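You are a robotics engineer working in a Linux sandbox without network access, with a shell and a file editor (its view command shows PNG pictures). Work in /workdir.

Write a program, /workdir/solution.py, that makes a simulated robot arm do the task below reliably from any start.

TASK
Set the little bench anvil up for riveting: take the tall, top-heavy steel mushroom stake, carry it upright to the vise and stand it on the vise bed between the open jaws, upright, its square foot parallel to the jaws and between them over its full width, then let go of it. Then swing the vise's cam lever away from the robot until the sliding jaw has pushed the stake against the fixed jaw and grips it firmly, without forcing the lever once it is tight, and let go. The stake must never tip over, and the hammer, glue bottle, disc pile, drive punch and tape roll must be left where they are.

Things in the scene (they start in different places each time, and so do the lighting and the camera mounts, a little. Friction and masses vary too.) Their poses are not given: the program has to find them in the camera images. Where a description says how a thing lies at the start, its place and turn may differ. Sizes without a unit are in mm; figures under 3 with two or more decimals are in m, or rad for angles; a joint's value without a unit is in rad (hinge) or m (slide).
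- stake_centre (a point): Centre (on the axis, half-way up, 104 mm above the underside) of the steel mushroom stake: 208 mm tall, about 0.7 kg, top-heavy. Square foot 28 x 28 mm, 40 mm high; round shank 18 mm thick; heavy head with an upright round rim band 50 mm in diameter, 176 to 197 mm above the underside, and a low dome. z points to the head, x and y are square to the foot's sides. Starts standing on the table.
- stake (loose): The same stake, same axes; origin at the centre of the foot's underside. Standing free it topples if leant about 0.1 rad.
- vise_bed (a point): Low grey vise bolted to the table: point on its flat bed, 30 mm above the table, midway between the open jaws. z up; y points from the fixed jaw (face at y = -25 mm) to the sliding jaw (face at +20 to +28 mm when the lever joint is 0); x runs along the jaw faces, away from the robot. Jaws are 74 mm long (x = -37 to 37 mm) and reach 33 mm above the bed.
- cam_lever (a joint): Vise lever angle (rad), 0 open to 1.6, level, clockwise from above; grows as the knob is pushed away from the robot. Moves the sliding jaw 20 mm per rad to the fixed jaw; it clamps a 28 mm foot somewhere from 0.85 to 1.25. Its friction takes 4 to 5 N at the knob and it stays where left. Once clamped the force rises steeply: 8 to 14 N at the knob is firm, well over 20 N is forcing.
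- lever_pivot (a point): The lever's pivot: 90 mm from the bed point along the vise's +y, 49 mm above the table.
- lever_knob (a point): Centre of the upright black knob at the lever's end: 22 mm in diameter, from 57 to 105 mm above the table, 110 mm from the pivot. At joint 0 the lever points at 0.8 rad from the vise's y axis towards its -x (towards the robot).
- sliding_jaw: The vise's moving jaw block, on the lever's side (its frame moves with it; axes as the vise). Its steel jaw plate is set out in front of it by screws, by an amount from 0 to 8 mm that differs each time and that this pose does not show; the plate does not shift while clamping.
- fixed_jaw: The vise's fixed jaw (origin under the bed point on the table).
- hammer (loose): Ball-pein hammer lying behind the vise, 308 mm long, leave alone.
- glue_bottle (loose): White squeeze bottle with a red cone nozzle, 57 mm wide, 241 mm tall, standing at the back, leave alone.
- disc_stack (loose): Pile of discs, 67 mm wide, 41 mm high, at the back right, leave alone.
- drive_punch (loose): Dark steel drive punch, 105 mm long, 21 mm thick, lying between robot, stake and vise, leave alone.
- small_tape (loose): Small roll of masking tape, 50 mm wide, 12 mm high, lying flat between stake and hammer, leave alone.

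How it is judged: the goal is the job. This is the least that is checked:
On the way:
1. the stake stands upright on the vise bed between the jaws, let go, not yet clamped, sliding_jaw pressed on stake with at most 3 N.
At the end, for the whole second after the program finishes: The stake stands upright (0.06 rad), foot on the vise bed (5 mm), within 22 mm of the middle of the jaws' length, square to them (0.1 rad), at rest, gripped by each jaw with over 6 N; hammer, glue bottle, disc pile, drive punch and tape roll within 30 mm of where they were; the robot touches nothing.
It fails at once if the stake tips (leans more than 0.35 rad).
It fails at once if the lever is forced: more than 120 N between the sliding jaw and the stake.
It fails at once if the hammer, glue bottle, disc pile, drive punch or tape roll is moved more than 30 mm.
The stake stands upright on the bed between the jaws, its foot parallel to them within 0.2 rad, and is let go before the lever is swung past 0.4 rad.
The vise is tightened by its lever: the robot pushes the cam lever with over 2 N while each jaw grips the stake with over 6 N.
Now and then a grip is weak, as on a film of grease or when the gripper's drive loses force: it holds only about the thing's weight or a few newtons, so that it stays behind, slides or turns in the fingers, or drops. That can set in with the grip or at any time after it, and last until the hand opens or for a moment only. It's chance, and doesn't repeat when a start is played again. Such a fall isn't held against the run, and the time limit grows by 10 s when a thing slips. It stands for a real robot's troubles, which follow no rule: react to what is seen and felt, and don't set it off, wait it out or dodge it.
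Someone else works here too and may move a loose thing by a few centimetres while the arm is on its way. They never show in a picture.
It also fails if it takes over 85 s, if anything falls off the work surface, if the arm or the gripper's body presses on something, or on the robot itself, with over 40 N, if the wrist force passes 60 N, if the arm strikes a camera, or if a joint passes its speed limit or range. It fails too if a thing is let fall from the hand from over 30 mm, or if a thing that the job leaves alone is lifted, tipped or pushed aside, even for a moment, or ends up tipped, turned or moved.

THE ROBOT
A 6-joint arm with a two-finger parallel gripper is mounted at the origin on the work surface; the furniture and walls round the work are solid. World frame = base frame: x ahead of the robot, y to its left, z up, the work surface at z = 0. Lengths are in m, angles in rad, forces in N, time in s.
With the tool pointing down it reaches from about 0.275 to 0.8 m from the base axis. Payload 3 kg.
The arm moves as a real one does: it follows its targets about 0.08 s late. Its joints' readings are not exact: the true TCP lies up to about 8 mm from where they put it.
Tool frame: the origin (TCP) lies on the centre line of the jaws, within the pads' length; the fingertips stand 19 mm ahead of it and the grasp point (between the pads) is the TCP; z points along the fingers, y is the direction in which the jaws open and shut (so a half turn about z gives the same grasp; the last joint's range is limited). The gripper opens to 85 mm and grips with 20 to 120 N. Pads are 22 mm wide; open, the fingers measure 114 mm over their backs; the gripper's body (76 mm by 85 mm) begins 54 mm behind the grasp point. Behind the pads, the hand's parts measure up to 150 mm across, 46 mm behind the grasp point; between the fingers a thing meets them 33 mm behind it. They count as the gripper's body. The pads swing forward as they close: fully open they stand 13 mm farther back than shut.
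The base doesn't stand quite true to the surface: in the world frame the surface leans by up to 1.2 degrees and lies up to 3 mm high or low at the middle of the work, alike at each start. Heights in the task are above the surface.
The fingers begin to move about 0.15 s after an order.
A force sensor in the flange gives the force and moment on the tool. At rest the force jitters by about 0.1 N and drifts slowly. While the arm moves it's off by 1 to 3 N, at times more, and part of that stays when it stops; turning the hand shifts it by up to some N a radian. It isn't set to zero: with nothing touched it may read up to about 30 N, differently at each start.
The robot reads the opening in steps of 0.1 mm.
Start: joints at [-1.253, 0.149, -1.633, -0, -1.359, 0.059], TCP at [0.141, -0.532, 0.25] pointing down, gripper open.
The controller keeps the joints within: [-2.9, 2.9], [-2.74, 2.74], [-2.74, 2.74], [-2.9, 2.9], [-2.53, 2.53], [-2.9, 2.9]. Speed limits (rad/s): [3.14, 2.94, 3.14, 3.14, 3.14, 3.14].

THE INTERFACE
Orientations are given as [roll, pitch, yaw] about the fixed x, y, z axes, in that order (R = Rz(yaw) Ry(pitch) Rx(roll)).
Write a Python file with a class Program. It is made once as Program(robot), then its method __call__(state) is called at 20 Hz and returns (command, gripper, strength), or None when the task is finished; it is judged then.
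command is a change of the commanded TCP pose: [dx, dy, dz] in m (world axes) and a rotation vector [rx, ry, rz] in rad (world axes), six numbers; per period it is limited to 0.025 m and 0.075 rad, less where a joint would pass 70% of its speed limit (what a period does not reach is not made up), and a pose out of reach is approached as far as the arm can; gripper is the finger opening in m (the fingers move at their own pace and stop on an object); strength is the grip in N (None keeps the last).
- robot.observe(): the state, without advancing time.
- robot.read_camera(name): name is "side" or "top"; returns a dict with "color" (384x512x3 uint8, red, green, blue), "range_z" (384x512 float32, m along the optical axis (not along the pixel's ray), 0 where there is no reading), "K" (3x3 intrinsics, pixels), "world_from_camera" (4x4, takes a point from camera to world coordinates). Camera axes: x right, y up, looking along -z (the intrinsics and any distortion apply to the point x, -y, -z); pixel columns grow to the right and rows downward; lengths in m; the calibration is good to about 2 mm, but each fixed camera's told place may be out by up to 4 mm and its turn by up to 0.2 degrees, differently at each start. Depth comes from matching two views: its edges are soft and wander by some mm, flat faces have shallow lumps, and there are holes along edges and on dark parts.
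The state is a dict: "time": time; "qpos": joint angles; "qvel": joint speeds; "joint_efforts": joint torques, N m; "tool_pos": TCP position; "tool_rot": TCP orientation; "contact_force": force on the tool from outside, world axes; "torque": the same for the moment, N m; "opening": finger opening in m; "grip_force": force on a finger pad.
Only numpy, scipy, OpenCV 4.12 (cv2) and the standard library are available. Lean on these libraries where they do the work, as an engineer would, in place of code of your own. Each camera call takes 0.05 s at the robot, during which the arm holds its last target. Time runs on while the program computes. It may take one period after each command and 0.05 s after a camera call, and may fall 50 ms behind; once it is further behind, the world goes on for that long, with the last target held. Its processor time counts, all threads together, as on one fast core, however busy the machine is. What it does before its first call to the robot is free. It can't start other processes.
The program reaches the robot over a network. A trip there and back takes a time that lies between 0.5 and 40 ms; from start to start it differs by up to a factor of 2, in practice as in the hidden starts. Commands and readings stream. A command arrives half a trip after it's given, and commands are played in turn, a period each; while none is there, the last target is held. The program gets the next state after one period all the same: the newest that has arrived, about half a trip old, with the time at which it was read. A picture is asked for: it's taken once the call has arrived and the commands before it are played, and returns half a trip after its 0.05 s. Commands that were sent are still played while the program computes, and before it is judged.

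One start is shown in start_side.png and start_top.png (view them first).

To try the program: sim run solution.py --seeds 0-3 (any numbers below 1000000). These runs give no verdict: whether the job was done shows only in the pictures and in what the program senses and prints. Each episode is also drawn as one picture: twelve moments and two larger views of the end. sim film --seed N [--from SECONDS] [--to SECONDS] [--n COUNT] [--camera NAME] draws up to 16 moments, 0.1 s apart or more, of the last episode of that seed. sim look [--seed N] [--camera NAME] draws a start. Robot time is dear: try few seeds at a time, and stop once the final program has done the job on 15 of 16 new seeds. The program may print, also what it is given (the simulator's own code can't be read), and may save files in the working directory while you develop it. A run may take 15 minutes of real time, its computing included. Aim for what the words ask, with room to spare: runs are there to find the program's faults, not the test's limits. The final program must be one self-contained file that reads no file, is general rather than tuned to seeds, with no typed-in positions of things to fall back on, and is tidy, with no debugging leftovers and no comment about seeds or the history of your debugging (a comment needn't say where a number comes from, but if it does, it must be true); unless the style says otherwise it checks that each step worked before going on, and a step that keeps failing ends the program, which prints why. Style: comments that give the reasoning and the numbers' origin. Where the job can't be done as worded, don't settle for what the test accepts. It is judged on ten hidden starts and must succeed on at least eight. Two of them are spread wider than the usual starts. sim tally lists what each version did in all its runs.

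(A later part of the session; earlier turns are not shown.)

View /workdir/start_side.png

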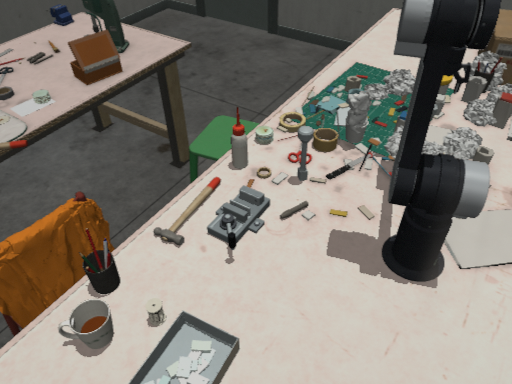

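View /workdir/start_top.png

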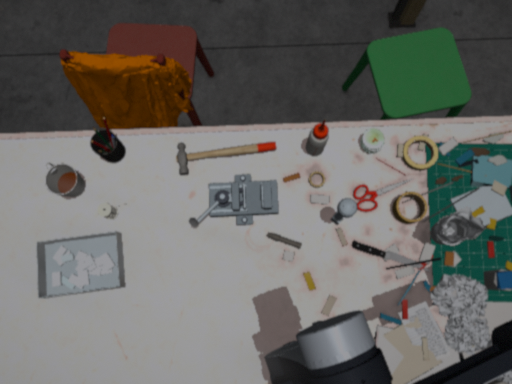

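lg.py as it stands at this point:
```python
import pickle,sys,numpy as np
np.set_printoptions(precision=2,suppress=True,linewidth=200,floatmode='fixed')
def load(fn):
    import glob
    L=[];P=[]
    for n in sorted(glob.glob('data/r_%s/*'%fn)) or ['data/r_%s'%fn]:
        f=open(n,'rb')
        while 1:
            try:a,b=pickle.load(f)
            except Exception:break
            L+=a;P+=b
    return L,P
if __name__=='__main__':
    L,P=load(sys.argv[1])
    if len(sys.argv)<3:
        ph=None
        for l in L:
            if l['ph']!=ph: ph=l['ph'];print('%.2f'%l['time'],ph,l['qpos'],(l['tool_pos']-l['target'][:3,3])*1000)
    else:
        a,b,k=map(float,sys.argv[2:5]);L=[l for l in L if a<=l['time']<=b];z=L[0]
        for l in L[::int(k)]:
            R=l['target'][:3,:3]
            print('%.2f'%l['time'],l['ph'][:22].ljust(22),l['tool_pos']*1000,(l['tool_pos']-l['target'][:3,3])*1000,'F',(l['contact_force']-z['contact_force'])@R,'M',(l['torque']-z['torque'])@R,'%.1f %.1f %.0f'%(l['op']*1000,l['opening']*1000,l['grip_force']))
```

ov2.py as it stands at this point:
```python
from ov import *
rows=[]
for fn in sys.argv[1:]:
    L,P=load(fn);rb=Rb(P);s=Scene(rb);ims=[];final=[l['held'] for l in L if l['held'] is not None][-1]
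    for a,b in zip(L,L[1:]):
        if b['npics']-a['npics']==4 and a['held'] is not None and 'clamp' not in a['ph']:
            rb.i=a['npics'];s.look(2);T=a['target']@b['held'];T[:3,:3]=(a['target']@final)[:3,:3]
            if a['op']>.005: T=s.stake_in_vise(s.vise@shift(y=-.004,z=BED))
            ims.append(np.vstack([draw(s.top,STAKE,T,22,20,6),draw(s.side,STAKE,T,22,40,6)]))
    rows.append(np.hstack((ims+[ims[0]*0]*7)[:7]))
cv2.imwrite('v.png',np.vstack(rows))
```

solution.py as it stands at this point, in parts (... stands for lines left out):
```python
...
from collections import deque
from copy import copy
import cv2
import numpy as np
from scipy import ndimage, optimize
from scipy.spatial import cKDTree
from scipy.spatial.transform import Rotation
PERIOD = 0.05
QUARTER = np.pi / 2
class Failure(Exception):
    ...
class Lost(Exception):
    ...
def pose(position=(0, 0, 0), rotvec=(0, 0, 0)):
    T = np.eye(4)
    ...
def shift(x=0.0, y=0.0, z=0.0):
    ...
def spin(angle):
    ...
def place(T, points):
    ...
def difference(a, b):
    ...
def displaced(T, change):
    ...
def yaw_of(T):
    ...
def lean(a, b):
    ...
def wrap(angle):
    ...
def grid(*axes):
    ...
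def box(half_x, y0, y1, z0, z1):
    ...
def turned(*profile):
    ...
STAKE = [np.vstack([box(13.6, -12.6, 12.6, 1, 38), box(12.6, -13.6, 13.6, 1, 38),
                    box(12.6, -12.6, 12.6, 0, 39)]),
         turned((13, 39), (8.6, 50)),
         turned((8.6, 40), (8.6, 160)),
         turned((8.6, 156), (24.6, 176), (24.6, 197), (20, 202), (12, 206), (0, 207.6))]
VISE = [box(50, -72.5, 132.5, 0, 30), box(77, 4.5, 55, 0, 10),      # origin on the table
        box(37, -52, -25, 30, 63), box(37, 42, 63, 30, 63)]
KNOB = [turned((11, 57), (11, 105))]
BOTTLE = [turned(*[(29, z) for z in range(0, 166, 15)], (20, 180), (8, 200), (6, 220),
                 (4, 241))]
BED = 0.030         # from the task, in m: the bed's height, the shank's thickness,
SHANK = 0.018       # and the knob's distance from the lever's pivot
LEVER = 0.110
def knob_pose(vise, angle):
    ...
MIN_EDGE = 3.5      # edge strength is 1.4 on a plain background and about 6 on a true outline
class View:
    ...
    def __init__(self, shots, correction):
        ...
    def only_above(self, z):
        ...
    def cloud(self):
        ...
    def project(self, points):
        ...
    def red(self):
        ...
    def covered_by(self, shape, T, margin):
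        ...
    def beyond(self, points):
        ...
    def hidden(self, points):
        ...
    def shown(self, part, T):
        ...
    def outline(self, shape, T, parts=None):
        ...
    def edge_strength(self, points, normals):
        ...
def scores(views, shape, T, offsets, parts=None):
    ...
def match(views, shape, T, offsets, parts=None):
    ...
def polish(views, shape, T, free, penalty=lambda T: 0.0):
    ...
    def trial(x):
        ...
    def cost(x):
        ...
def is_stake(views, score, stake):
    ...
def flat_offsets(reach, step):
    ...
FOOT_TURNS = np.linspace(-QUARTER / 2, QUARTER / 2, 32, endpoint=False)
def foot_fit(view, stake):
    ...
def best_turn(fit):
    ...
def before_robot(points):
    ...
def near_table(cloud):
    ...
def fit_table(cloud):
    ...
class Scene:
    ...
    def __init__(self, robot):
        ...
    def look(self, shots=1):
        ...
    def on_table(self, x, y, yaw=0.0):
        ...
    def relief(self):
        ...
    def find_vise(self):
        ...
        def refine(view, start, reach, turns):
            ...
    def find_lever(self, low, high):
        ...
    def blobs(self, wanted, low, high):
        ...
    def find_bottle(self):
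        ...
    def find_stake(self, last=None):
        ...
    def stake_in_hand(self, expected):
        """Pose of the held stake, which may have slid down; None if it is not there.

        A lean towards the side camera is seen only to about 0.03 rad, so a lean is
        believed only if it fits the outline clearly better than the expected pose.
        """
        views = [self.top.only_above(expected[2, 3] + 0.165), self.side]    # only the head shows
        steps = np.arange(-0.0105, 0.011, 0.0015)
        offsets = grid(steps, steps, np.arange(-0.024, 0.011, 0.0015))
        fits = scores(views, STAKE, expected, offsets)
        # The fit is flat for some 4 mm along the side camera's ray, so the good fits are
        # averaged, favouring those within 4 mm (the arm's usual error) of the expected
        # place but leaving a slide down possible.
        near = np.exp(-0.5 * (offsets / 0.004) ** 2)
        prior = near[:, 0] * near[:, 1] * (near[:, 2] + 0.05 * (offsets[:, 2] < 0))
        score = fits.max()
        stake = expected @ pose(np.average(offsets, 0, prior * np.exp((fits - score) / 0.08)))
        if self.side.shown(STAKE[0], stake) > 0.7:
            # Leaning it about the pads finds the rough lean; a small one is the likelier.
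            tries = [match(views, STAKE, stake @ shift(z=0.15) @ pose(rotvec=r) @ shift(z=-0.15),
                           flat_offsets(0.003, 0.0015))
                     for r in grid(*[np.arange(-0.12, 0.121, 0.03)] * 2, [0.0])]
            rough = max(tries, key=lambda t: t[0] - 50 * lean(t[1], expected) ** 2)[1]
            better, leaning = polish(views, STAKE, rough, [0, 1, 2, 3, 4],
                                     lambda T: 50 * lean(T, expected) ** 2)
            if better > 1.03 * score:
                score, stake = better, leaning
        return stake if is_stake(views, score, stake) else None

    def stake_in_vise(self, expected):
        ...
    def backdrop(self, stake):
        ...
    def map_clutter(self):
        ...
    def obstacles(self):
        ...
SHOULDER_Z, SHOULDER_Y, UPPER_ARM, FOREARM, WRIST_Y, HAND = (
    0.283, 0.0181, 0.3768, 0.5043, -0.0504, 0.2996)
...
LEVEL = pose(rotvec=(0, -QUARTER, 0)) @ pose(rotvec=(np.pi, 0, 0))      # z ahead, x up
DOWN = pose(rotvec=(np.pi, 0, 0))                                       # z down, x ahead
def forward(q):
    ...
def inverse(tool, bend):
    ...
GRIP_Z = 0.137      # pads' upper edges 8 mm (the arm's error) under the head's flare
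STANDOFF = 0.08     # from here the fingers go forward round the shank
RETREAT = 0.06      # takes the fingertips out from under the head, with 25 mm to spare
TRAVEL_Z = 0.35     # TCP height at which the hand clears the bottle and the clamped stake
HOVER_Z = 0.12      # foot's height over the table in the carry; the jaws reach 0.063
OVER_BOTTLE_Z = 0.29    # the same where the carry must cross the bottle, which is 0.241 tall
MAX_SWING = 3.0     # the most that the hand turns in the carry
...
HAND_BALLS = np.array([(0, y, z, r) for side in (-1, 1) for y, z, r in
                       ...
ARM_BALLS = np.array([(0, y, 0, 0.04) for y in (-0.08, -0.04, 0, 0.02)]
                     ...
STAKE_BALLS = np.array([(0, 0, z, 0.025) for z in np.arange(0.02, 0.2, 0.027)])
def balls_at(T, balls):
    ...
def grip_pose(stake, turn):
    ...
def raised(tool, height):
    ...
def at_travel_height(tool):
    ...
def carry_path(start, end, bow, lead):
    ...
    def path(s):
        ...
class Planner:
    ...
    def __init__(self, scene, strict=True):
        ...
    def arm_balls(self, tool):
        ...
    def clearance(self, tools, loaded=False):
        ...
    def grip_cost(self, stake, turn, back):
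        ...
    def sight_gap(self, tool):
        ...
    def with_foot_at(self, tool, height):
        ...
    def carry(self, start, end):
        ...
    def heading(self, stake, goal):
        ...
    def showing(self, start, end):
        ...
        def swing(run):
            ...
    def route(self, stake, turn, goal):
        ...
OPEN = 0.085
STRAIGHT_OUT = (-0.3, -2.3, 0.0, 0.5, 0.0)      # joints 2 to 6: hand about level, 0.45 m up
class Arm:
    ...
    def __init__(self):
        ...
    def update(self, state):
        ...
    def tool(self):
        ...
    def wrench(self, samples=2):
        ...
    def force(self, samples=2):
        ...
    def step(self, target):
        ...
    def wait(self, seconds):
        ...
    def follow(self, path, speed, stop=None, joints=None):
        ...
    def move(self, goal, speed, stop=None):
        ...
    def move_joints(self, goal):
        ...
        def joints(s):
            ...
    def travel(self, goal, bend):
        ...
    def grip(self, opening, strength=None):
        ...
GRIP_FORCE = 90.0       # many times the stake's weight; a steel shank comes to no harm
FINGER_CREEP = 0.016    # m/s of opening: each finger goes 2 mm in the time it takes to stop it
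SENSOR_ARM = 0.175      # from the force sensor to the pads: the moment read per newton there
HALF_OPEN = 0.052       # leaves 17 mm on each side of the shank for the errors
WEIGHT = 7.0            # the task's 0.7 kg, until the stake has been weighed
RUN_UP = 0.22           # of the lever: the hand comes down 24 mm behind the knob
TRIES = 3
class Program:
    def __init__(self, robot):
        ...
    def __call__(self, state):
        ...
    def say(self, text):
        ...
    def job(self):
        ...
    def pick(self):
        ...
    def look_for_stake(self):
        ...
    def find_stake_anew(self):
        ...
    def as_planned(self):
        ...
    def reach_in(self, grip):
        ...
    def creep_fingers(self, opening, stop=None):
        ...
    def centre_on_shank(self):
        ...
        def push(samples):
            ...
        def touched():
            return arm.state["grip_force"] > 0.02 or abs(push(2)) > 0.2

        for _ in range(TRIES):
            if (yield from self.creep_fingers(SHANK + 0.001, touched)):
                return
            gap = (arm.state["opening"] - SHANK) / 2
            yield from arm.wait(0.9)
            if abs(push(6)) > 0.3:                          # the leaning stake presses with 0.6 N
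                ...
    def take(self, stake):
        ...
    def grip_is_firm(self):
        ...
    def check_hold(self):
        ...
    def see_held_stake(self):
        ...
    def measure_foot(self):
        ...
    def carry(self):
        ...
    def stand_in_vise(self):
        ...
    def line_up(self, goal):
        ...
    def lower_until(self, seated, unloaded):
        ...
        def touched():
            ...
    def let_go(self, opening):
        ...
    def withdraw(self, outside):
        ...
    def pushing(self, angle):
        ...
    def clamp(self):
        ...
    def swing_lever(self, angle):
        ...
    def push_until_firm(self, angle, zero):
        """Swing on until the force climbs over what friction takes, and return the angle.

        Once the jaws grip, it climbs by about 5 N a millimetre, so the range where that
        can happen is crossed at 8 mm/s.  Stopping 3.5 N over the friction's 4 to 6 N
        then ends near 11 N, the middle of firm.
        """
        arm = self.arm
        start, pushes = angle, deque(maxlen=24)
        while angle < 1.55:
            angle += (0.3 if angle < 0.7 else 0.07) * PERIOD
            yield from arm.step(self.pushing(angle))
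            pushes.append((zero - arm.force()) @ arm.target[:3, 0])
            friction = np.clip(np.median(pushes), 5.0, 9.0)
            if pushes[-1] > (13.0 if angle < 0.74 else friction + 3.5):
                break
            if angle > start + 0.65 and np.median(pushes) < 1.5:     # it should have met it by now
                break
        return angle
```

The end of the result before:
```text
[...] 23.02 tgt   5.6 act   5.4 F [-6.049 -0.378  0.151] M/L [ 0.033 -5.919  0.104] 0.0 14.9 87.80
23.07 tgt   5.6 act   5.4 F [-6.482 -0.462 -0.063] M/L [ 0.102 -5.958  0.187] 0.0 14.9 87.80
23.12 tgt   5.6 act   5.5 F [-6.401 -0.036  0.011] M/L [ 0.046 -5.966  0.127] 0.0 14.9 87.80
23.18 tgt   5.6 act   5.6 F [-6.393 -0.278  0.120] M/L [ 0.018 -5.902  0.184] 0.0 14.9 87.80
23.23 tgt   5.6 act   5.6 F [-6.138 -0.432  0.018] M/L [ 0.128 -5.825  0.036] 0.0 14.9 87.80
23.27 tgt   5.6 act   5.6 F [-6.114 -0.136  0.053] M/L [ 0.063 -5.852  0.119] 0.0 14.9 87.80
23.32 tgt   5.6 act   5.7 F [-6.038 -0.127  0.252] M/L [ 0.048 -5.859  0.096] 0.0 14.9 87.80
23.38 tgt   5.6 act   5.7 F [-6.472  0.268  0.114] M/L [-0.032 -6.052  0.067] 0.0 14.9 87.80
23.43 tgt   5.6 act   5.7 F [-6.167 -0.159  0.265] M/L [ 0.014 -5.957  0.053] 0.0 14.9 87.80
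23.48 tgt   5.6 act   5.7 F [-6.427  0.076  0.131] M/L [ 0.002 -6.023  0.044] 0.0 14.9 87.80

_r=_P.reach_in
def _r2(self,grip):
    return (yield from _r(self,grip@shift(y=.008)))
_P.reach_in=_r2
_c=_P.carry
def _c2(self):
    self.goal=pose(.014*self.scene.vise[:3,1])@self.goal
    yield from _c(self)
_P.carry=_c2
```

```bash
cd /workdir && python3 lg.py 27457791 | sed -n '12,$p' | cut -c1-60; python3 - <<'E'
from lg import *
from solution import *
L,P=load('27457791')
z=L[0]['contact_force']
f=np.array([np.linalg.norm(l['contact_force']-z) for l in L]);
for i in np.where(f>12)[0][::3]: print('%.2f'%L[i]['time'],L[i]['ph'],L[i]['contact_force']-z)
np.set_printoptions(precision=4)
for a,b in zip(L,L[1:]):
    if a['held'] is not None and not np.allclose(a['held'],b['held']): print(b['time'],difference(a['target']@a['held'],a['target']@b['held']),a['grip_force'])
E
python3 ov2.py 27457791
```

View /workdir/v.png

```text
22.27 pick/take/move [ 0.08  0.44 -2.35  0.65  1.30 -0.22] [
23.27 pick/take/wait [ 0.08  0.34 -2.37  0.66  1.24 -0.27] [
23.57 carry/measure_foot/move [ 0.08  0.34 -2.37  0.66  1.24
25.18 carry/measure_foot/follow [ 0.08 -0.01 -2.42  0.75  1.
30.63 carry/measure_foot/move [-0.77 -0.06 -2.63 -1.66  1.62
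30.88 carry/measure_foot/see_held_stake [-0.77 -0.06 -2.63 -
31.13 carry/measure_foot/move [-0.77 -0.06 -2.63 -1.66  1.62
32.28 carry/measure_foot/see_held_stake [-0.75  0.14 -2.41 -
32.53 carry/measure_foot/move [-0.74  0.15 -2.39 -1.89  1.76
33.71 carry/measure_foot/see_held_stake [-0.67  0.32 -2.17 -
33.96 carry/move/follow [-0.66  0.34 -2.15 -2.07  1.90  0.55
34.97 carry/follow/step [-0.66  0.33 -2.16 -2.07  1.90  0.55
36.87 carry/line_up/move [-0.35  0.17 -2.36 -0.94  1.18  0.4
37.22 carry/line_up/see_held_stake [-0.37  0.16 -2.38 -0.96 
37.47 carry/line_up/move [-0.38  0.15 -2.39 -0.96  1.19  0.4
38.54 carry/line_up/see_held_stake [-0.38  0.16 -2.37 -0.97 
38.79 carry/line_up/move [-0.38  0.17 -2.36 -0.97  1.19  0.4
39.74 stand_in_vise/move/follow [-0.38  0.17 -2.36 -0.97  1.
40.49 stand_in_vise/wait/step [-0.38  0.28 -2.35 -0.94  1.24
40.74 stand_in_vise/lower_until/move [-0.38  0.28 -2.35 -0.9
42.94 stand_in_vise/lower_until/step [-0.38  0.40 -2.32 -0.9
44.89 stand_in_vise/lower_until/wait [-0.38  0.43 -2.31 -0.9
45.14 stand_in_vise/let_go/creep_fingers [-0.38  0.44 -2.31 
46.19 stand_in_vise/let_go/grip [-0.38  0.44 -2.31 -0.91  1.
46.94 stand_in_vise/move/follow [-0.38  0.44 -2.31 -0.91  1.
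47.89 stand_in_vise/wait/step [-0.53  0.38 -2.41 -1.04  1.38
48.04 stand_in_vise/move/follow [-0.53  0.38 -2.41 -1.04  1.
49.40 clamp/travel/move_joints [-0.54 -0.13 -2.45 -1.19  1.1
54.40 clamp/swing_lever/move [ 0.31  0.12 -1.46 -0.02 -1.55 
55.50 clamp/swing_lever/wait [ 0.32  0.23 -1.74 -0.02 -1.16 
55.70 clamp/swing_lever/move [ 0.32  0.24 -1.75 -0.02 -1.16 
57.15 clamp/swing_lever/wait [ 0.32  0.30 -1.79 -0.02 -1.05 
57.45 clamp/swing_lever/push_until_firm [ 0.32  0.30 -1.79 -
66.50 clamp/swing_lever/wait [ 0.35  0.63 -1.35 -0.02 -1.17 
66.90 clamp/swing_lever/move [ 0.35  0.63 -1.35 -0.02 -1.17 
67.45 clamp/swing_lever/wait [ 0.35  0.62 -1.37 -0.02 -1.16 
67.80 clamp/move/follow [ 0.35  0.61 -1.37 -0.02 -1.16  0.78
68.60 clamp/wait/step [ 0.35  0.52 -1.29 -0.02 -1.33  0.78] 
68.80  [ 0.35  0.52 -1.29 -0.02 -1.33  0.78] [0.17 0.17 1.39
66.25 clamp/swing_lever/push_until_firm [-6.06  7.32  7.41]
66.40 clamp/swing_lever/push_until_firm [-8.35  8.08  8.88]
66.55 clamp/swing_lever/wait [-11.51   9.09  10.26]
66.70 clamp/swing_lever/wait [-11.87   9.31  10.79]
66.85 clamp/swing_lever/wait [-11.77   9.09  10.65]
67.00 clamp/swing_lever/move [-11.66   9.04  10.60]
67.15 clamp/swing_lever/move [-8.09 10.27 12.65]
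67.30 clamp/swing_lever/move [ 1.33  7.07 17.52]
31.1333 [ 0.0078  0.0130  0.0033  0.0097  0.0051 -0.0000] 87.78840065002441
32.5333 [ 0.0016  0.0012 -0.0005  0.0000 -0.0000 -0.0000] 87.8083848953247
33.9583 [ 0.0042 -0.0002 -0.0010 -0.0002 -0.0007 -0.0635] 87.82179594039917
37.4667 [-0.0082  0.0038 -0.0031  0.0000  0.0000  0.0000] 87.84027457237244
38.7917 [-0.0009  0.0006  0.0007  0.0000 -0.0000 -0.0000] 87.82966375350952
```

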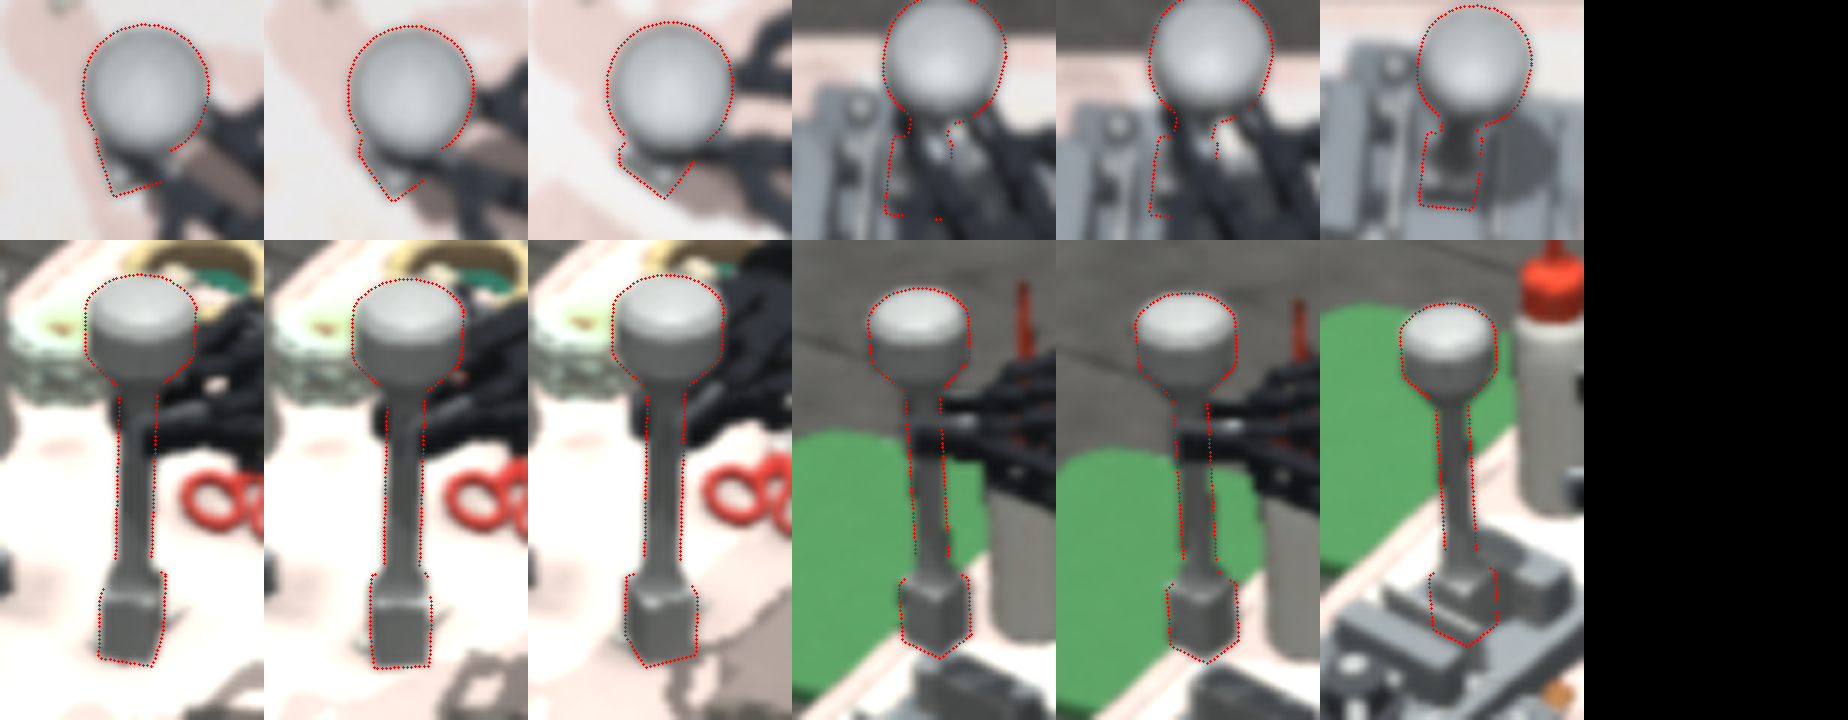

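```bash
cd /workdir && python3 lg.py 27457791 57.2 65.6 12;python3 - <<'E'
from lg import *
L,P=load('27457791')
z=[l for l in L if l['time']>67.7][0]
for l in L:
    if 65.6<l['time']<67.9:
        R=l['target'][:3,:3];print('%.2f'%l['time'],l['ph'][12:30].ljust(18),l['tool_pos']*1e3,(l['tool_pos']-l['target'][:3,3])@R*1e3,(l['contact_force']-z['contact_force'])@R,(l['torque']-z['torque'])@R,l['opening'])
E
```

```text
57.20 clamp/swing_lever/wait [535.12 135.15  93.23] [ 0.07 -0.39  0.48] F [0.00 0.00 0.00] M [0.00 0.00 0.00] 10.0 10.0 0
57.80 clamp/swing_lever/push [536.24 142.19  89.53] [-5.59 -4.95 -3.07] F [-0.03 -0.00 -0.01] M [-0.02 -0.00 -0.01] 10.0 10.0 0
58.40 clamp/swing_lever/push [548.82 158.18  89.52] [-5.66 -4.63 -2.92] F [-4.19 -0.10 -4.29] M [-0.15 -0.77  0.03] 10.0 10.0 2
59.00 clamp/swing_lever/push [563.65 172.13  89.53] [-6.06 -3.83 -2.79] F [-4.14  0.44 -4.51] M [-0.19 -0.82  0.05] 10.0 10.0 3
59.60 clamp/swing_lever/push [580.66 183.41  89.61] [-6.41 -2.75 -2.65] F [-4.61 -0.04 -5.69] M [-0.05 -0.86  0.04] 10.0 10.0 3
60.20 clamp/swing_lever/push [599.31 191.68  89.77] [-6.65 -1.42 -2.51] F [-3.92 -0.63 -6.60] M [-0.11 -0.89  0.04] 10.0 10.0 3
60.80 clamp/swing_lever/push [612.72 196.66  89.85] [-4.13  1.21 -2.46] F [-3.19  5.57 -8.25] M [-1.23 -0.68  0.09] 10.0 10.0 2
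61.40 clamp/swing_lever/push [617.07 198.35  89.90] [-4.43  2.24 -2.43] F [-2.37  5.53 -8.15] M [-1.23 -0.64  0.09] 10.0 10.0 2
62.00 clamp/swing_lever/push [621.40 200.04  89.93] [-4.79  3.46 -2.42] F [-2.55  5.30 -8.71] M [-1.19 -0.67  0.10] 10.0 10.0 2
62.60 clamp/swing_lever/push [625.72 201.72  89.98] [-5.16  4.87 -2.40] F [-2.62  4.14 -7.92] M [-1.07 -0.67  0.09] 10.0 10.0 2
63.20 clamp/swing_lever/push [630.48 202.53  90.05] [-5.10  5.62 -2.35] F [-2.86  1.14 -7.90] M [-0.60 -0.75  0.06] 10.0 10.0 2
63.80 clamp/swing_lever/push [635.23 202.77  90.13] [-5.05  5.98 -2.30] F [-2.87  0.80 -8.00] M [-0.47 -0.76  0.04] 10.0 10.0 2
64.40 clamp/swing_lever/push [639.97 202.80  90.20] [-5.01  6.33 -2.27] F [-2.97 -0.44 -7.94] M [-0.34 -0.82  0.05] 10.0 10.0 2
65.00 clamp/swing_lever/push [644.73 202.66  90.27] [-4.92  6.71 -2.23] F [-3.72 -1.76 -8.07] M [-0.20 -0.85  0.04] 10.0 10.0 2
65.60 clamp/swing_lever/push [649.47 202.36  90.37] [-4.83  7.12 -2.18] F [-3.70 -2.65 -7.72] M [-0.05 -0.89  0.03] 10.0 10.0 3
65.65 lever/push_until_f [649.87 202.31  90.37] [-7.08 -4.97  2.03] [-5.46 -2.02 -8.27] [ 0.28 -0.76  0.04] 0.009963000000000001
65.70 lever/push_until_f [650.26 202.28  90.38] [-7.10 -4.99  2.02] [-5.73 -3.06 -8.60] [ 0.30 -0.76  0.04] 0.009963000000000001
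65.75 lever/push_until_f [650.65 202.24  90.38] [-7.13 -4.99  2.03] [-6.20 -2.93 -8.48] [ 0.30 -0.78  0.04] 0.009963000000000001
65.80 lever/push_until_f [651.04 202.18  90.38] [-7.15 -4.98  2.03] [-6.10 -2.65 -8.47] [ 0.32 -0.78  0.05] 0.009963000000000001
65.85 lever/push_until_f [651.43 202.14  90.39] [-7.17 -5.00  2.03] [-5.92 -2.89 -8.39] [ 0.33 -0.78  0.03] 0.009963000000000001
65.90 lever/push_until_f [651.83 202.11  90.40] [-7.20 -5.01  2.02] [-5.69 -2.43 -7.95] [ 0.34 -0.79  0.04] 0.009963000000000001
65.95 lever/push_until_f [652.22 202.05  90.40] [-7.21 -5.01  2.02] [-6.01 -2.34 -8.13] [ 0.35 -0.79  0.05] 0.009963000000000001
66.00 lever/push_until_f [652.61 202.02  90.41] [-7.24 -5.03  2.01] [-5.72 -1.90 -8.07] [ 0.37 -0.80  0.04] 0.009963000000000001
66.05 lever/push_until_f [653.01 201.98  90.42] [-7.26 -5.04  2.01] [-5.78 -2.68 -8.17] [ 0.38 -0.80  0.03] 0.009963000000000001
66.10 lever/push_until_f [653.40 201.94  90.43] [-7.28 -5.06  2.00] [-5.30 -3.28 -8.01] [ 0.41 -0.79  0.02] 0.009963000000000001
66.15 lever/push_until_f [653.81 201.88  90.44] [-7.29 -5.07  2.00] [-5.73 -3.42 -7.92] [ 0.43 -0.80  0.02] 0.009963000000000001
66.20 lever/push_until_f [654.16 201.85  90.45] [-7.36 -5.07  1.99] [-6.64 -3.07 -8.45] [ 0.42 -0.95  0.04] 0.009963000000000001
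66.25 lever/push_until_f [654.40 201.82  90.45] [-7.53 -5.04  1.99] [-7.63 -2.66 -8.91] [ 0.42 -1.11  0.05] 0.009963000000000001
66.30 lever/push_until_f [654.60 201.81  90.44] [-7.74 -5.01  2.01] [-8.70 -2.64 -9.62] [ 0.37 -1.25  0.07] 0.009963000000000001
66.35 lever/push_until_f [654.83 201.79  90.45] [-7.92 -4.99  2.00] [ -9.08  -1.93 -10.11] [ 0.28 -1.35  0.08] 0.009963000000000001
66.40 lever/push_until_f [655.06 201.77  90.44] [-8.11 -4.95  2.00] [-10.04  -2.32 -10.42] [ 0.32 -1.51  0.09] 0.009963000000000001
66.45 lever/push_until_f [655.28 201.74  90.44] [-8.30 -4.92  2.01] [-11.29  -1.68 -11.40] [ 0.28 -1.67  0.11] 0.009963000000000001
66.50 lever/wait         [655.51 201.72  90.43] [-8.08 -4.99  2.02] [-12.60  -1.96 -11.54] [ 0.28 -1.86  0.14] 0.009963000000000001
66.55 lever/wait         [655.74 201.72  90.45] [-7.87 -5.08  2.00] [-13.33  -1.89 -11.83] [ 0.25 -1.97  0.15] 0.009963000000000001
66.60 lever/wait         [655.83 201.70  90.42] [-7.78 -5.11  2.03] [-13.76  -1.47 -12.12] [ 0.20 -2.02  0.15] 0.009963000000000001
66.65 lever/wait         [655.84 201.70  90.43] [-7.77 -5.11  2.02] [-13.48  -1.79 -12.59] [ 0.21 -2.00  0.15] 0.009963000000000001
66.70 lever/wait         [655.85 201.70  90.43] [-7.77 -5.12  2.02] [-13.74  -1.94 -12.36] [ 0.22 -2.00  0.15] 0.009963000000000001
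66.75 lever/wait         [655.84 201.70  90.42] [-7.77 -5.12  2.03] [-13.62  -1.62 -12.31] [ 0.22 -1.99  0.15] 0.009963000000000001
66.80 lever/wait         [655.84 201.71  90.43] [-7.78 -5.12  2.02] [-13.41  -1.74 -12.00] [ 0.22 -1.98  0.16] 0.009963000000000001
66.85 lever/wait         [655.84 201.71  90.42] [-7.78 -5.12  2.03] [-13.56  -1.79 -12.23] [ 0.22 -1.99  0.15] 0.009963000000000001
66.90 lever/move         [655.84 201.70  90.43] [-7.53 -5.11  2.03] [-13.57  -1.78 -11.96] [ 0.22 -2.00  0.15] 0.009963000000000001
66.95 lever/move         [655.84 201.70  90.44] [-6.82 -5.12  2.02] [-13.59  -1.98 -12.16] [ 0.22 -1.99  0.15] 0.009963000000000001
67.00 lever/move         [655.83 201.70  90.41] [-5.71 -5.11  2.04] [-13.44  -1.79 -12.17] [ 0.23 -1.97  0.14] 0.009963000000000001
67.05 lever/move         [655.85 201.71  90.43] [-4.26 -5.13  2.02] [-13.40  -2.14 -11.92] [ 0.27 -1.94  0.14] 0.009963000000000001
67.10 lever/move         [655.85 201.70  90.43] [-2.62 -5.12  2.02] [-12.80  -2.47 -11.93] [ 0.31 -1.89  0.14] 0.009963000000000001
67.15 lever/move         [655.84 201.70  90.40] [-0.92 -5.11  2.05] [-10.66  -4.35 -14.22] [ 0.61 -1.58  0.10] 0.009963000000000001
67.20 lever/move         [655.62 201.62  90.34] [ 0.55 -4.95  2.12] [ -5.44 -10.25 -20.01] [ 1.47 -0.68 -0.04] 0.009963000000000001
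67.25 lever/move         [655.24 201.41  90.36] [ 1.73 -4.61  2.10] [ -3.72  -8.09 -16.86] [ 1.10 -0.39 -0.03] 0.009963000000000001
67.30 lever/move         [654.38 200.96  90.31] [ 2.25 -3.84  2.14] [ -0.70  -5.22 -18.97] [ 0.63  0.18 -0.05] 0.009963000000000001
67.35 lever/move         [653.26 200.47  90.29] [ 2.13 -2.93  2.16] [  2.97  -2.46 -17.08] [ 0.19  0.65 -0.06] 0.009963000000000001
67.40 lever/move         [651.98 200.02  90.04] [ 1.39 -2.01  2.41] [ 0.06 -0.80 -2.74] [ 0.06 -0.01 -0.00] 0.009963000000000001
67.45 lever/wait         [650.08 199.32  88.62] [-0.08 -0.60  3.83] [ 0.15  0.06 -1.10] [-0.01  0.01 -0.00] 0.009963000000000001
67.50 lever/wait         [648.64 198.78  87.33] [-1.19  0.46  5.12] [ 0.92 -0.11 -0.61] [-0.03  0.04 -0.03] 0.009963000000000001
67.55 lever/wait         [648.15 198.61  87.15] [-1.57  0.82  5.30] [ 0.04  0.14 -0.92] [-0.03  0.02 -0.02] 0.009963000000000001
67.60 lever/wait         [648.31 198.67  87.90] [-1.43  0.71  4.55] [-0.11 -0.23 -0.88] [-0.01  0.02 -0.00] 0.009963000000000001
67.65 lever/wait         [648.58 198.76  88.91] [-1.21  0.52  3.54] [ 0.16  0.51 -0.42] [-0.01  0.01  0.01] 0.009963000000000001
67.70 lever/wait         [648.85 198.87  89.92] [-0.99  0.32  2.53] [-0.11  0.24 -0.54] [-0.01  0.01 -0.00] 0.009963000000000001
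67.75 lever/wait         [649.09 198.96  90.79] [-0.80  0.16  1.67] [0.00 0.00 0.00] [0.00 0.00 0.00] 0.009963000000000001
67.80 ollow              [649.26 199.01  91.44] [-0.68  0.03  1.98] [-0.27  0.28 -0.63] [-0.01  0.00  0.01] 0.009963000000000001
67.85 ollow              [649.39 199.05  91.92] [-0.60 -0.08  4.34] [-0.21  0.47 -0.94] [-0.01  0.01  0.00] 0.009963000000000001
```

```bash
cd /workdir && python3 - <<'E'
s=open('solution.py').read()
def rep(a,b):
    global s
    assert s.count(a)==1,(a,s.count(a))
    s=s.replace(a,b)
rep("if abs(push(6)) > 0.3:                          # the leaning stake presses with 0.6 N",
    "if abs(push(6)) > 0.2:                          # half of what the stake leans on it with")
rep("        steps = np.arange(-0.0105, 0.011, 0.0015)\n",
    "        steps = np.arange(-0.015, 0.016, 0.0015)            # the arm's error, here and at the grip\n")
rep("np.clip(np.median(pushes), 5.0, 9.0)","np.clip(np.median(pushes), 4.0, 9.0)")
open('solution.py','w').write(s)
E
awk 'length>100{print FNR": "$0}' solution.py
for d in 0.007 -0.007; do cat solution.py tail.py - > dev1.py <<E

_r=_P.reach_in
def _r2(self,grip):
    return (yield from _r(self,grip@shift(y=$d)))
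_P.reach_in=_r2
def _c2(self):
    yield from self.see_held_stake()
    print('lean',lean(self.arm.target@self.held,self.scene.stake))
    raise Failure('test over')
_P.carry=_c2
E
sim run dev1.py --seeds 100,101 | grep -v drawn; done 2>&1 | tee o.txt
python3 - <<'E'
from lg import *
import re
for id in re.findall(r'r_(\d+)',open('o.txt').read()):
    L,P=load(id);C=[l for l in L if 'take' in l['ph']];R=C[0]['target'][:3,1]
    print(id,'moved %.1f'%((C[-1]['target'][:3,3]-C[0]['target'][:3,3])@R*1e3),[(round(l['opening']*1e3,1),round(l['grip_force'],2)) for l in C if 0.005<l['grip_force']<5][::2])
E
```

```text
991:             if abs(push(6)) > 0.2:                          # half of what the stake leans on it with
seed 100: ran (17.97 s, 1.76 s of it while the program computed)
  peaks (forces smoothed over 0.04 s; joint_speed as a share of its limit): {'wrist_N': 7.8, 'joint_speed': 0.43}
  printed:
    data/r_27663144/
     15.7 s  Lifted 7.5 N.
    lean 0.0
     16.0 s  Stopped: test over.
seed 101: ran (19.17 s, 1.89 s of it while the program computed)
  peaks (forces smoothed over 0.04 s; joint_speed as a share of its limit): {'wrist_N': 7.62, 'joint_speed': 0.47}
  printed:
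    data/r_27663003/
     16.9 s  Lifted 8.0 N.
    lean 2.1073424255447017e-08
     17.1 s  Stopped: test over.
2 run
seed 100: ran (16.32 s, 1.75 s of it while the program computed)
  peaks (forces smoothed over 0.04 s; joint_speed as a share of its limit): {'wrist_N': 7.79, 'joint_speed': 0.43}
  printed:
    data/r_27748068/
     14.2 s  Lifted 7.6 N.
     14.4 s  The stake has shifted in the fingers.
    lean 0.02492332922904082
     14.4 s  Stopped: test over.
seed 101: ran (19.14 s, 1.82 s of it while the program computed)
  peaks (forces smoothed over 0.04 s; joint_speed as a share of its limit): {'wrist_N': 7.77, 'joint_speed': 0.47}
  printed:
    data/r_27748497/
     16.8 s  Lifted 7.6 N.
    lean 2.1073424255447017e-08
     17.0 s  Stopped: test over.
2 run
27663144 moved -9.6 [(37.1, 0.06), (35.5, 0.04), (34.7, 0.57), (34.7, 0.26), (34.7, 0.26), (34.7, 0.4), (34.7, 0.33), (34.7, 0.33), (34.7, 0.34), (34.7, 0.33), (34.7, 0.34), (34.7, 0.34), (34.7, 0.63), (18.9, 0.02)]
27663003 moved -6.4 [(30.9, 0.07), (28.4, 0.06), (28.4, 0.34), (28.4, 0.39), (28.4, 0.24), (28.4, 0.36), (28.4, 0.32), (28.4, 0.31), (28.4, 0.33), (28.4, 0.32), (28.4, 0.32), (28.4, 0.41), (28.4, 0.22), (28.4, 0.44)]
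27748068 moved 0.0 [(26.9, 0.02)]
27748497 moved 7.6 [(33.2, 0.04), (30.8, 0.26), (30.8, 0.39), (30.8, 0.32), (30.8, 0.29), (30.8, 0.3), (30.8, 0.31), (30.8, 0.31), (30.8, 0.3), (30.8, 0.3), (30.8, 0.08)]
```

```bash
cd /workdir && sed -i 's/# half of what the stake leans on it with/# the leaning stake gives about 0.5 N/; s/arm.state\["grip_force"\] > 0.02 or/arm.state["grip_force"] > 0.01 or/' solution.py && awk 'length>100{print FNR": "$0}' solution.py; md5sum solution.py; sim run solution.py --seeds 104-107
```

```text
11eec8d08a8c887dac8c04047a9cfa56  solution.py
seed 104: ran (57.37 s, 4.66 s of it while the program computed)
  peaks (forces smoothed over 0.04 s; joint_speed as a share of its limit): {'wrist_N': 13.04, 'joint_speed': 0.47}
  printed:
     16.2 s  Lifted 6.5 N.
     34.8 s  Standing at 1, -3 mm from the bed's middle.
     54.9 s  Pushed the knob with 11.1 N.
     55.9 s  Done: the stake is clamped, with the lever at 0.92 rad.
seed 105: ran (72.53 s, 5.13 s of it while the program computed)
  peaks (forces smoothed over 0.04 s; joint_speed as a share of its limit): {'wrist_N': 11.84, 'joint_speed': 0.42}; upsets: ['stake was moved 29 mm at 11.5 s']
  printed:
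     11.9 s  The stake is not where it was.
     25.6 s  Lifted 6.4 N.
     49.4 s  Standing at -2, 0 mm from the bed's middle.
     70.0 s  Pushed the knob with 11.8 N.
     71.0 s  Done: the stake is clamped, with the lever at 0.99 rad.
seed 106: ran (60.12 s, 4.51 s of it while the program computed)
  peaks (forces smoothed over 0.04 s; joint_speed as a share of its limit): {'wrist_N': 13.98, 'joint_speed': 0.47}
  printed:
     15.3 s  Lifted 8.2 N.
     34.7 s  Standing at 1, -3 mm from the bed's middle.
     57.6 s  Pushed the knob with 11.5 N.
     58.6 s  Done: the stake is clamped, with the lever at 1.22 rad.
seed 107: ran (55.38 s, 4.27 s of it while the program computed)
  peaks (forces smoothed over 0.04 s; joint_speed as a share of its limit): {'wrist_N': 11.69, 'joint_speed': 0.47}
  printed:
     16.8 s  Lifted 8.6 N.
     35.3 s  Standing at 2, -7 mm from the bed's middle.
     52.9 s  Pushed the knob with 11.3 N.
     53.9 s  Done: the stake is clamped, with the lever at 0.90 rad.
seed 104 drawn, picture: /workdir/pics/film_52_104.png
seed 105 drawn, picture: /workdir/pics/film_52_105.png
seed 106 drawn, picture: /workdir/pics/film_52_106.png
seed 107 drawn, picture: /workdir/pics/film_52_107.png
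4 run
```

```bash
cd /workdir && sim run solution.py --seeds 108-111; cat > ends.py <<'E'
import cv2,sys,glob,numpy as np
ims=[]
for s in sys.argv[1:]:
    f=sorted(glob.glob('pics/film_*_%s.png'%s),key=lambda f:int(f.split('_')[1]))[-1]
    im=cv2.imread(f)[675:];im=np.hstack([im[60:330,130:470],im[130:400,720:1060]]);cv2.putText(im,s,(5,20),0,.7,(0,0,255),2);ims.append(im)
cv2.imwrite('v.png',np.vstack([np.hstack(ims[i:i+2]) for i in range(0,len(ims),2)]))
E
python3 ends.py 104 105 106 107 108 109 110 111
```

View /workdir/v.png

```text
seed 108: ran (64.24 s, 4.84 s of it while the program computed)
  peaks (forces smoothed over 0.04 s; joint_speed as a share of its limit): {'wrist_N': 12.94, 'joint_speed': 0.47}; upsets: ['stake was moved 27 mm at 8.1 s']
  printed:
      8.8 s  The stake is not where it was.
     21.9 s  Lifted 5.7 N.
     40.9 s  Standing at 1, -4 mm from the bed's middle.
     61.7 s  Pushed the knob with 11.6 N.
     62.7 s  Done: the stake is clamped, with the lever at 1.14 rad.
seed 109: ran (59.84 s, 4.53 s of it while the program computed)
  peaks (forces smoothed over 0.04 s; joint_speed as a share of its limit): {'wrist_N': 17.41, 'joint_speed': 0.4}
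  printed:
     18.5 s  Lifted 5.6 N.
     38.1 s  Standing at -2, 1 mm from the bed's middle.
     57.3 s  Pushed the knob with 12.6 N.
     58.3 s  Done: the stake is clamped, with the lever at 0.84 rad.
seed 110: ran (61.28 s, 4.38 s of it while the program computed)
  peaks (forces smoothed over 0.04 s; joint_speed as a share of its limit): {'wrist_N': 22.23, 'joint_speed': 0.47}
  printed:
     17.3 s  Lifted 7.2 N.
     37.2 s  Standing at -0, -2 mm from the bed's middle.
     58.8 s  Pushed the knob with 14.2 N.
     59.8 s  Done: the stake is clamped, with the lever at 1.07 rad.
seed 111: ran (61.28 s, 4.02 s of it while the program computed)
  peaks (forces smoothed over 0.04 s; joint_speed as a share of its limit): {'wrist_N': 12.24, 'joint_speed': 0.47}
  printed:
     17.8 s  Lifted 6.2 N.
     37.1 s  Standing at 1, -1 mm from the bed's middle.
     58.8 s  Pushed the knob with 12.0 N.
     59.8 s  Done: the stake is clamped, with the lever at 1.10 rad.
seed 108 drawn, picture: /workdir/pics/film_56_108.png
seed 109 drawn, picture: /workdir/pics/film_56_109.png
seed 110 drawn, picture: /workdir/pics/film_56_110.png
seed 111 drawn, picture: /workdir/pics/film_56_111.png
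4 run
```

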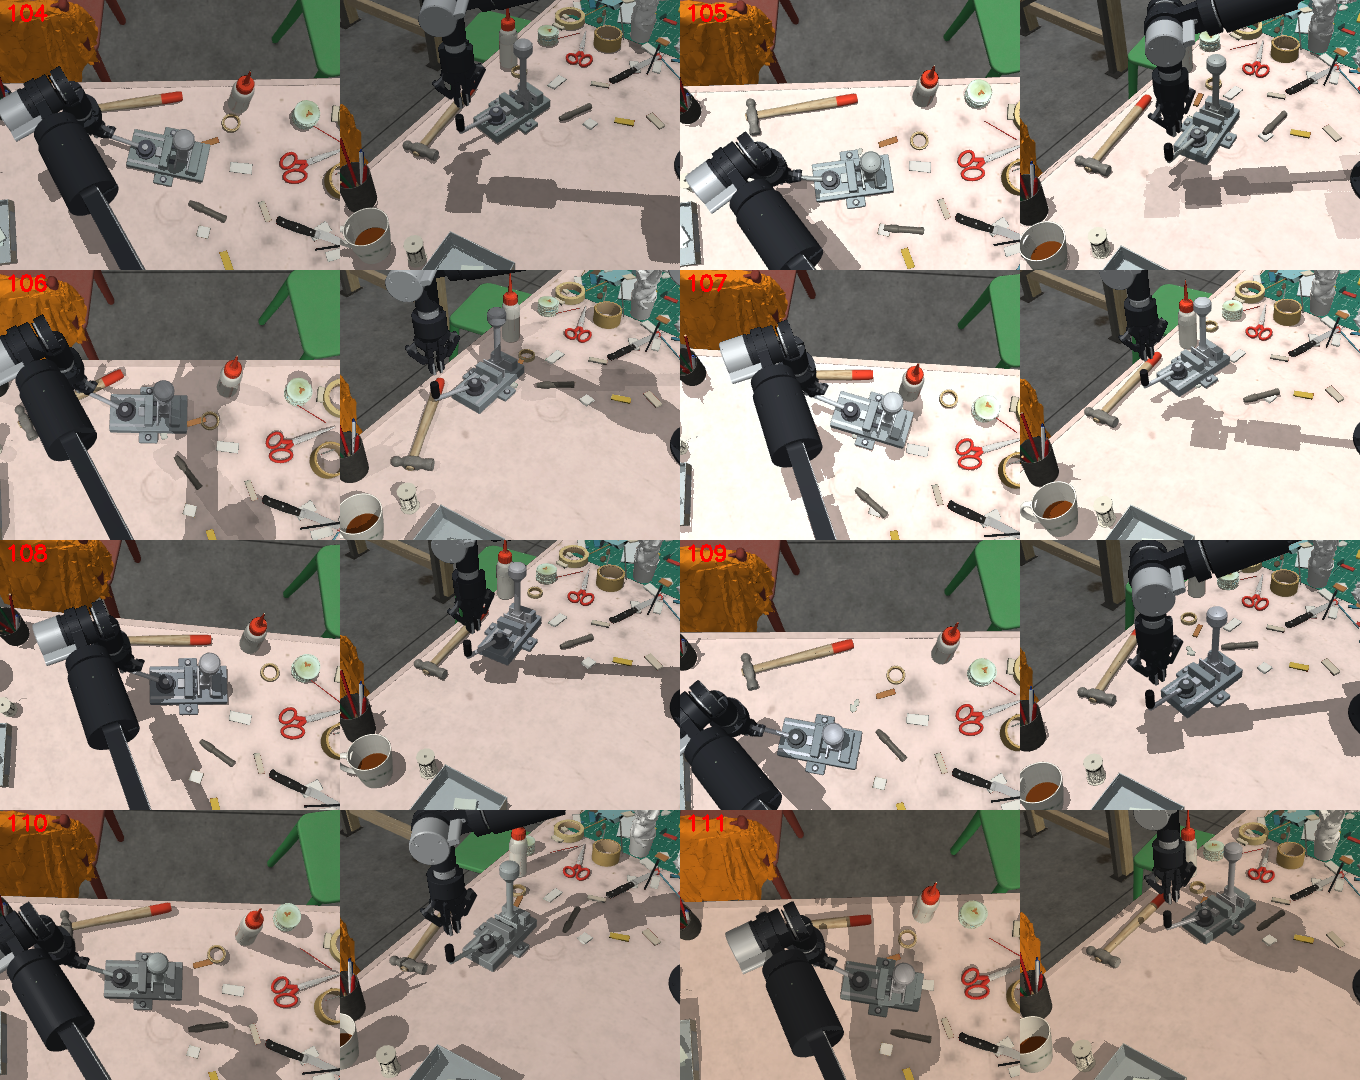

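```bash
cd /workdir && sim run solution.py --seeds 112-115 | grep -v drawn
```

```text
seed 112: ran (58.23 s, 4.4 s of it while the program computed)
  peaks (forces smoothed over 0.04 s; joint_speed as a share of its limit): {'wrist_N': 11.52, 'joint_speed': 0.47}
  printed:
     16.6 s  Lifted 6.6 N.
     35.6 s  Standing at -0, -1 mm from the bed's middle.
     55.7 s  Pushed the knob with 11.2 N.
     56.7 s  Done: the stake is clamped, with the lever at 0.93 rad.
seed 113: ran (61.22 s, 4.17 s of it while the program computed)
  peaks (forces smoothed over 0.04 s; joint_speed as a share of its limit): {'wrist_N': 11.32, 'joint_speed': 0.47}
  printed:
     14.8 s  The grip is weak; taking hold again.
     21.2 s  Lifted 7.6 N.
     27.3 s  The stake has shifted in the fingers.
     39.0 s  Standing at 2, -3 mm from the bed's middle.
     58.7 s  Pushed the knob with 10.3 N.
     59.7 s  Done: the stake is clamped, with the lever at 0.96 rad.
seed 114: ran (59.25 s, 4.19 s of it while the program computed)
  peaks (forces smoothed over 0.04 s; joint_speed as a share of its limit): {'wrist_N': 14.39, 'joint_speed': 0.47}
  printed:
     15.7 s  Lifted 7.7 N.
     36.4 s  Standing at 1, -4 mm from the bed's middle.
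     56.7 s  Pushed the knob with 12.2 N.
     57.7 s  Done: the stake is clamped, with the lever at 1.19 rad.
seed 115: ran (61.03 s, 4.23 s of it while the program computed)
  peaks (forces smoothed over 0.04 s; joint_speed as a share of its limit): {'wrist_N': 14.07, 'joint_speed': 0.47}
  printed:
     17.7 s  Lifted 6.1 N.
     36.1 s  Standing at 0, -4 mm from the bed's middle.
     58.5 s  Pushed the knob with 11.8 N.
     59.5 s  Done: the stake is clamped, with the lever at 1.10 rad.
4 run
```

```bash
cd /workdir && sim run solution.py --seeds 116-119 | grep -v drawn; python3 ends.py 112 113 114 115 116 117 118 119; sim tally | tail -8; md5sum solution.py
```

View /workdir/v.png

```text
seed 116: ran (56.82 s, 4.43 s of it while the program computed)
  peaks (forces smoothed over 0.04 s; joint_speed as a share of its limit): {'wrist_N': 12.92, 'joint_speed': 0.47}
  printed:
     16.3 s  Lifted 6.8 N.
     33.7 s  Standing at 1, -4 mm from the bed's middle.
     54.3 s  Pushed the knob with 12.3 N.
     55.3 s  Done: the stake is clamped, with the lever at 1.07 rad.
seed 117: ran (68.61 s, 5.85 s of it while the program computed)
  peaks (forces smoothed over 0.04 s; joint_speed as a share of its limit): {'wrist_N': 12.52, 'joint_speed': 0.48}; upsets: ['stake was moved 29 mm at 8.6 s']
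  printed:
      9.3 s  The stake is not where it was.
     22.7 s  Lifted 6.0 N.
     44.8 s  Standing at -1, -2 mm from the bed's middle.
     58.9 s  Pushed the knob with 5.1 N.
     66.1 s  Pushed the knob with 11.9 N.
     67.1 s  Done: the stake is clamped, with the lever at 1.02 rad.
seed 118: ran (73.29 s, 4.55 s of it while the program computed)
  peaks (forces smoothed over 0.04 s; joint_speed as a share of its limit): {'wrist_N': 11.61, 'joint_speed': 0.47}; upsets: ['stake was moved 15 mm at 8.5 s']
  printed:
      9.1 s  The stake is not where it was.
     26.4 s  Lifted 8.6 N.
     48.0 s  Standing at -1, -2 mm from the bed's middle.
     70.8 s  Pushed the knob with 11.6 N.
     71.8 s  Done: the stake is clamped, with the lever at 1.13 rad.
seed 119: ran (62.79 s, 4.85 s of it while the program computed)
  peaks (forces smoothed over 0.04 s; joint_speed as a share of its limit): {'wrist_N': 13.01, 'joint_speed': 0.47}; upsets: ['stake was moved 27 mm at 8.7 s']
  printed:
      9.2 s  The stake is not where it was.
     21.1 s  Lifted 6.0 N.
     27.2 s  The stake has shifted in the fingers.
     39.1 s  Standing at 1, -4 mm from the bed's middle.
     60.3 s  Pushed the knob with 12.8 N.
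     61.3 s  Done: the stake is clamped, with the lever at 1.02 rad.
4 run
version 12, dev1.py: 1 runs, on seeds 16; peak wrist force 24 N, highest fall 0 mm, largest shift of a thing to be left alone 1 mm
version 13, dev.py: 2 runs, on seeds 12,17; peak wrist force 17 N, highest fall 0 mm, largest shift of a thing to be left alone 1 mm
version 14, solution.py: 4 runs, on seeds 100-103; peak wrist force 16 N, highest fall 0 mm, largest shift of a thing to be left alone 1 mm
version 15, dev.py: 1 runs, on seeds 103; peak wrist force 2 N, highest fall 830 mm, largest shift of a thing to be left alone 1 mm
version 16, dev.py: 1 runs, on seeds 103; peak wrist force 21 N, highest fall 0 mm, largest shift of a thing to be left alone 1 mm
version 17, dev1.py: 2 runs, on seeds 100-101; peak wrist force 8 N, highest fall 0 mm, largest shift of a thing to be left alone 1 mm
version 18, dev1.py: 2 runs, on seeds 100-101; peak wrist force 8 N, highest fall 0 mm, largest shift of a thing to be left alone 1 mm
version 19, solution.py as it stands: 16 runs, on seeds 104-119; peak wrist force 22 N, highest fall 0 mm, largest shift of a thing to be left alone 1 mm
11eec8d08a8c887dac8c04047a9cfa56  solution.py
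```

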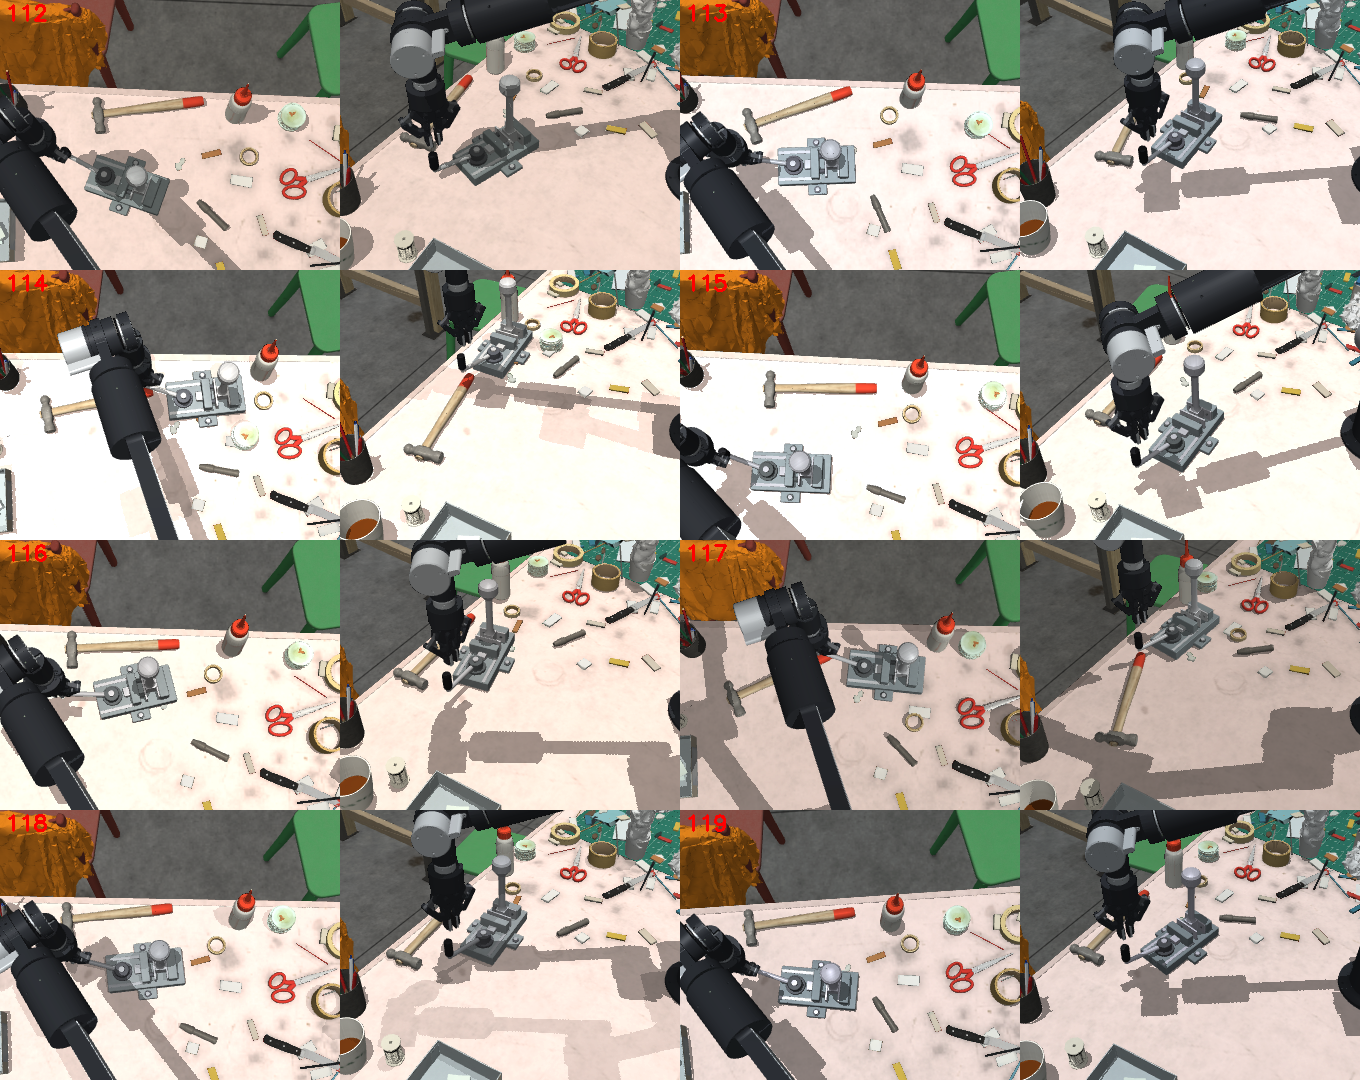

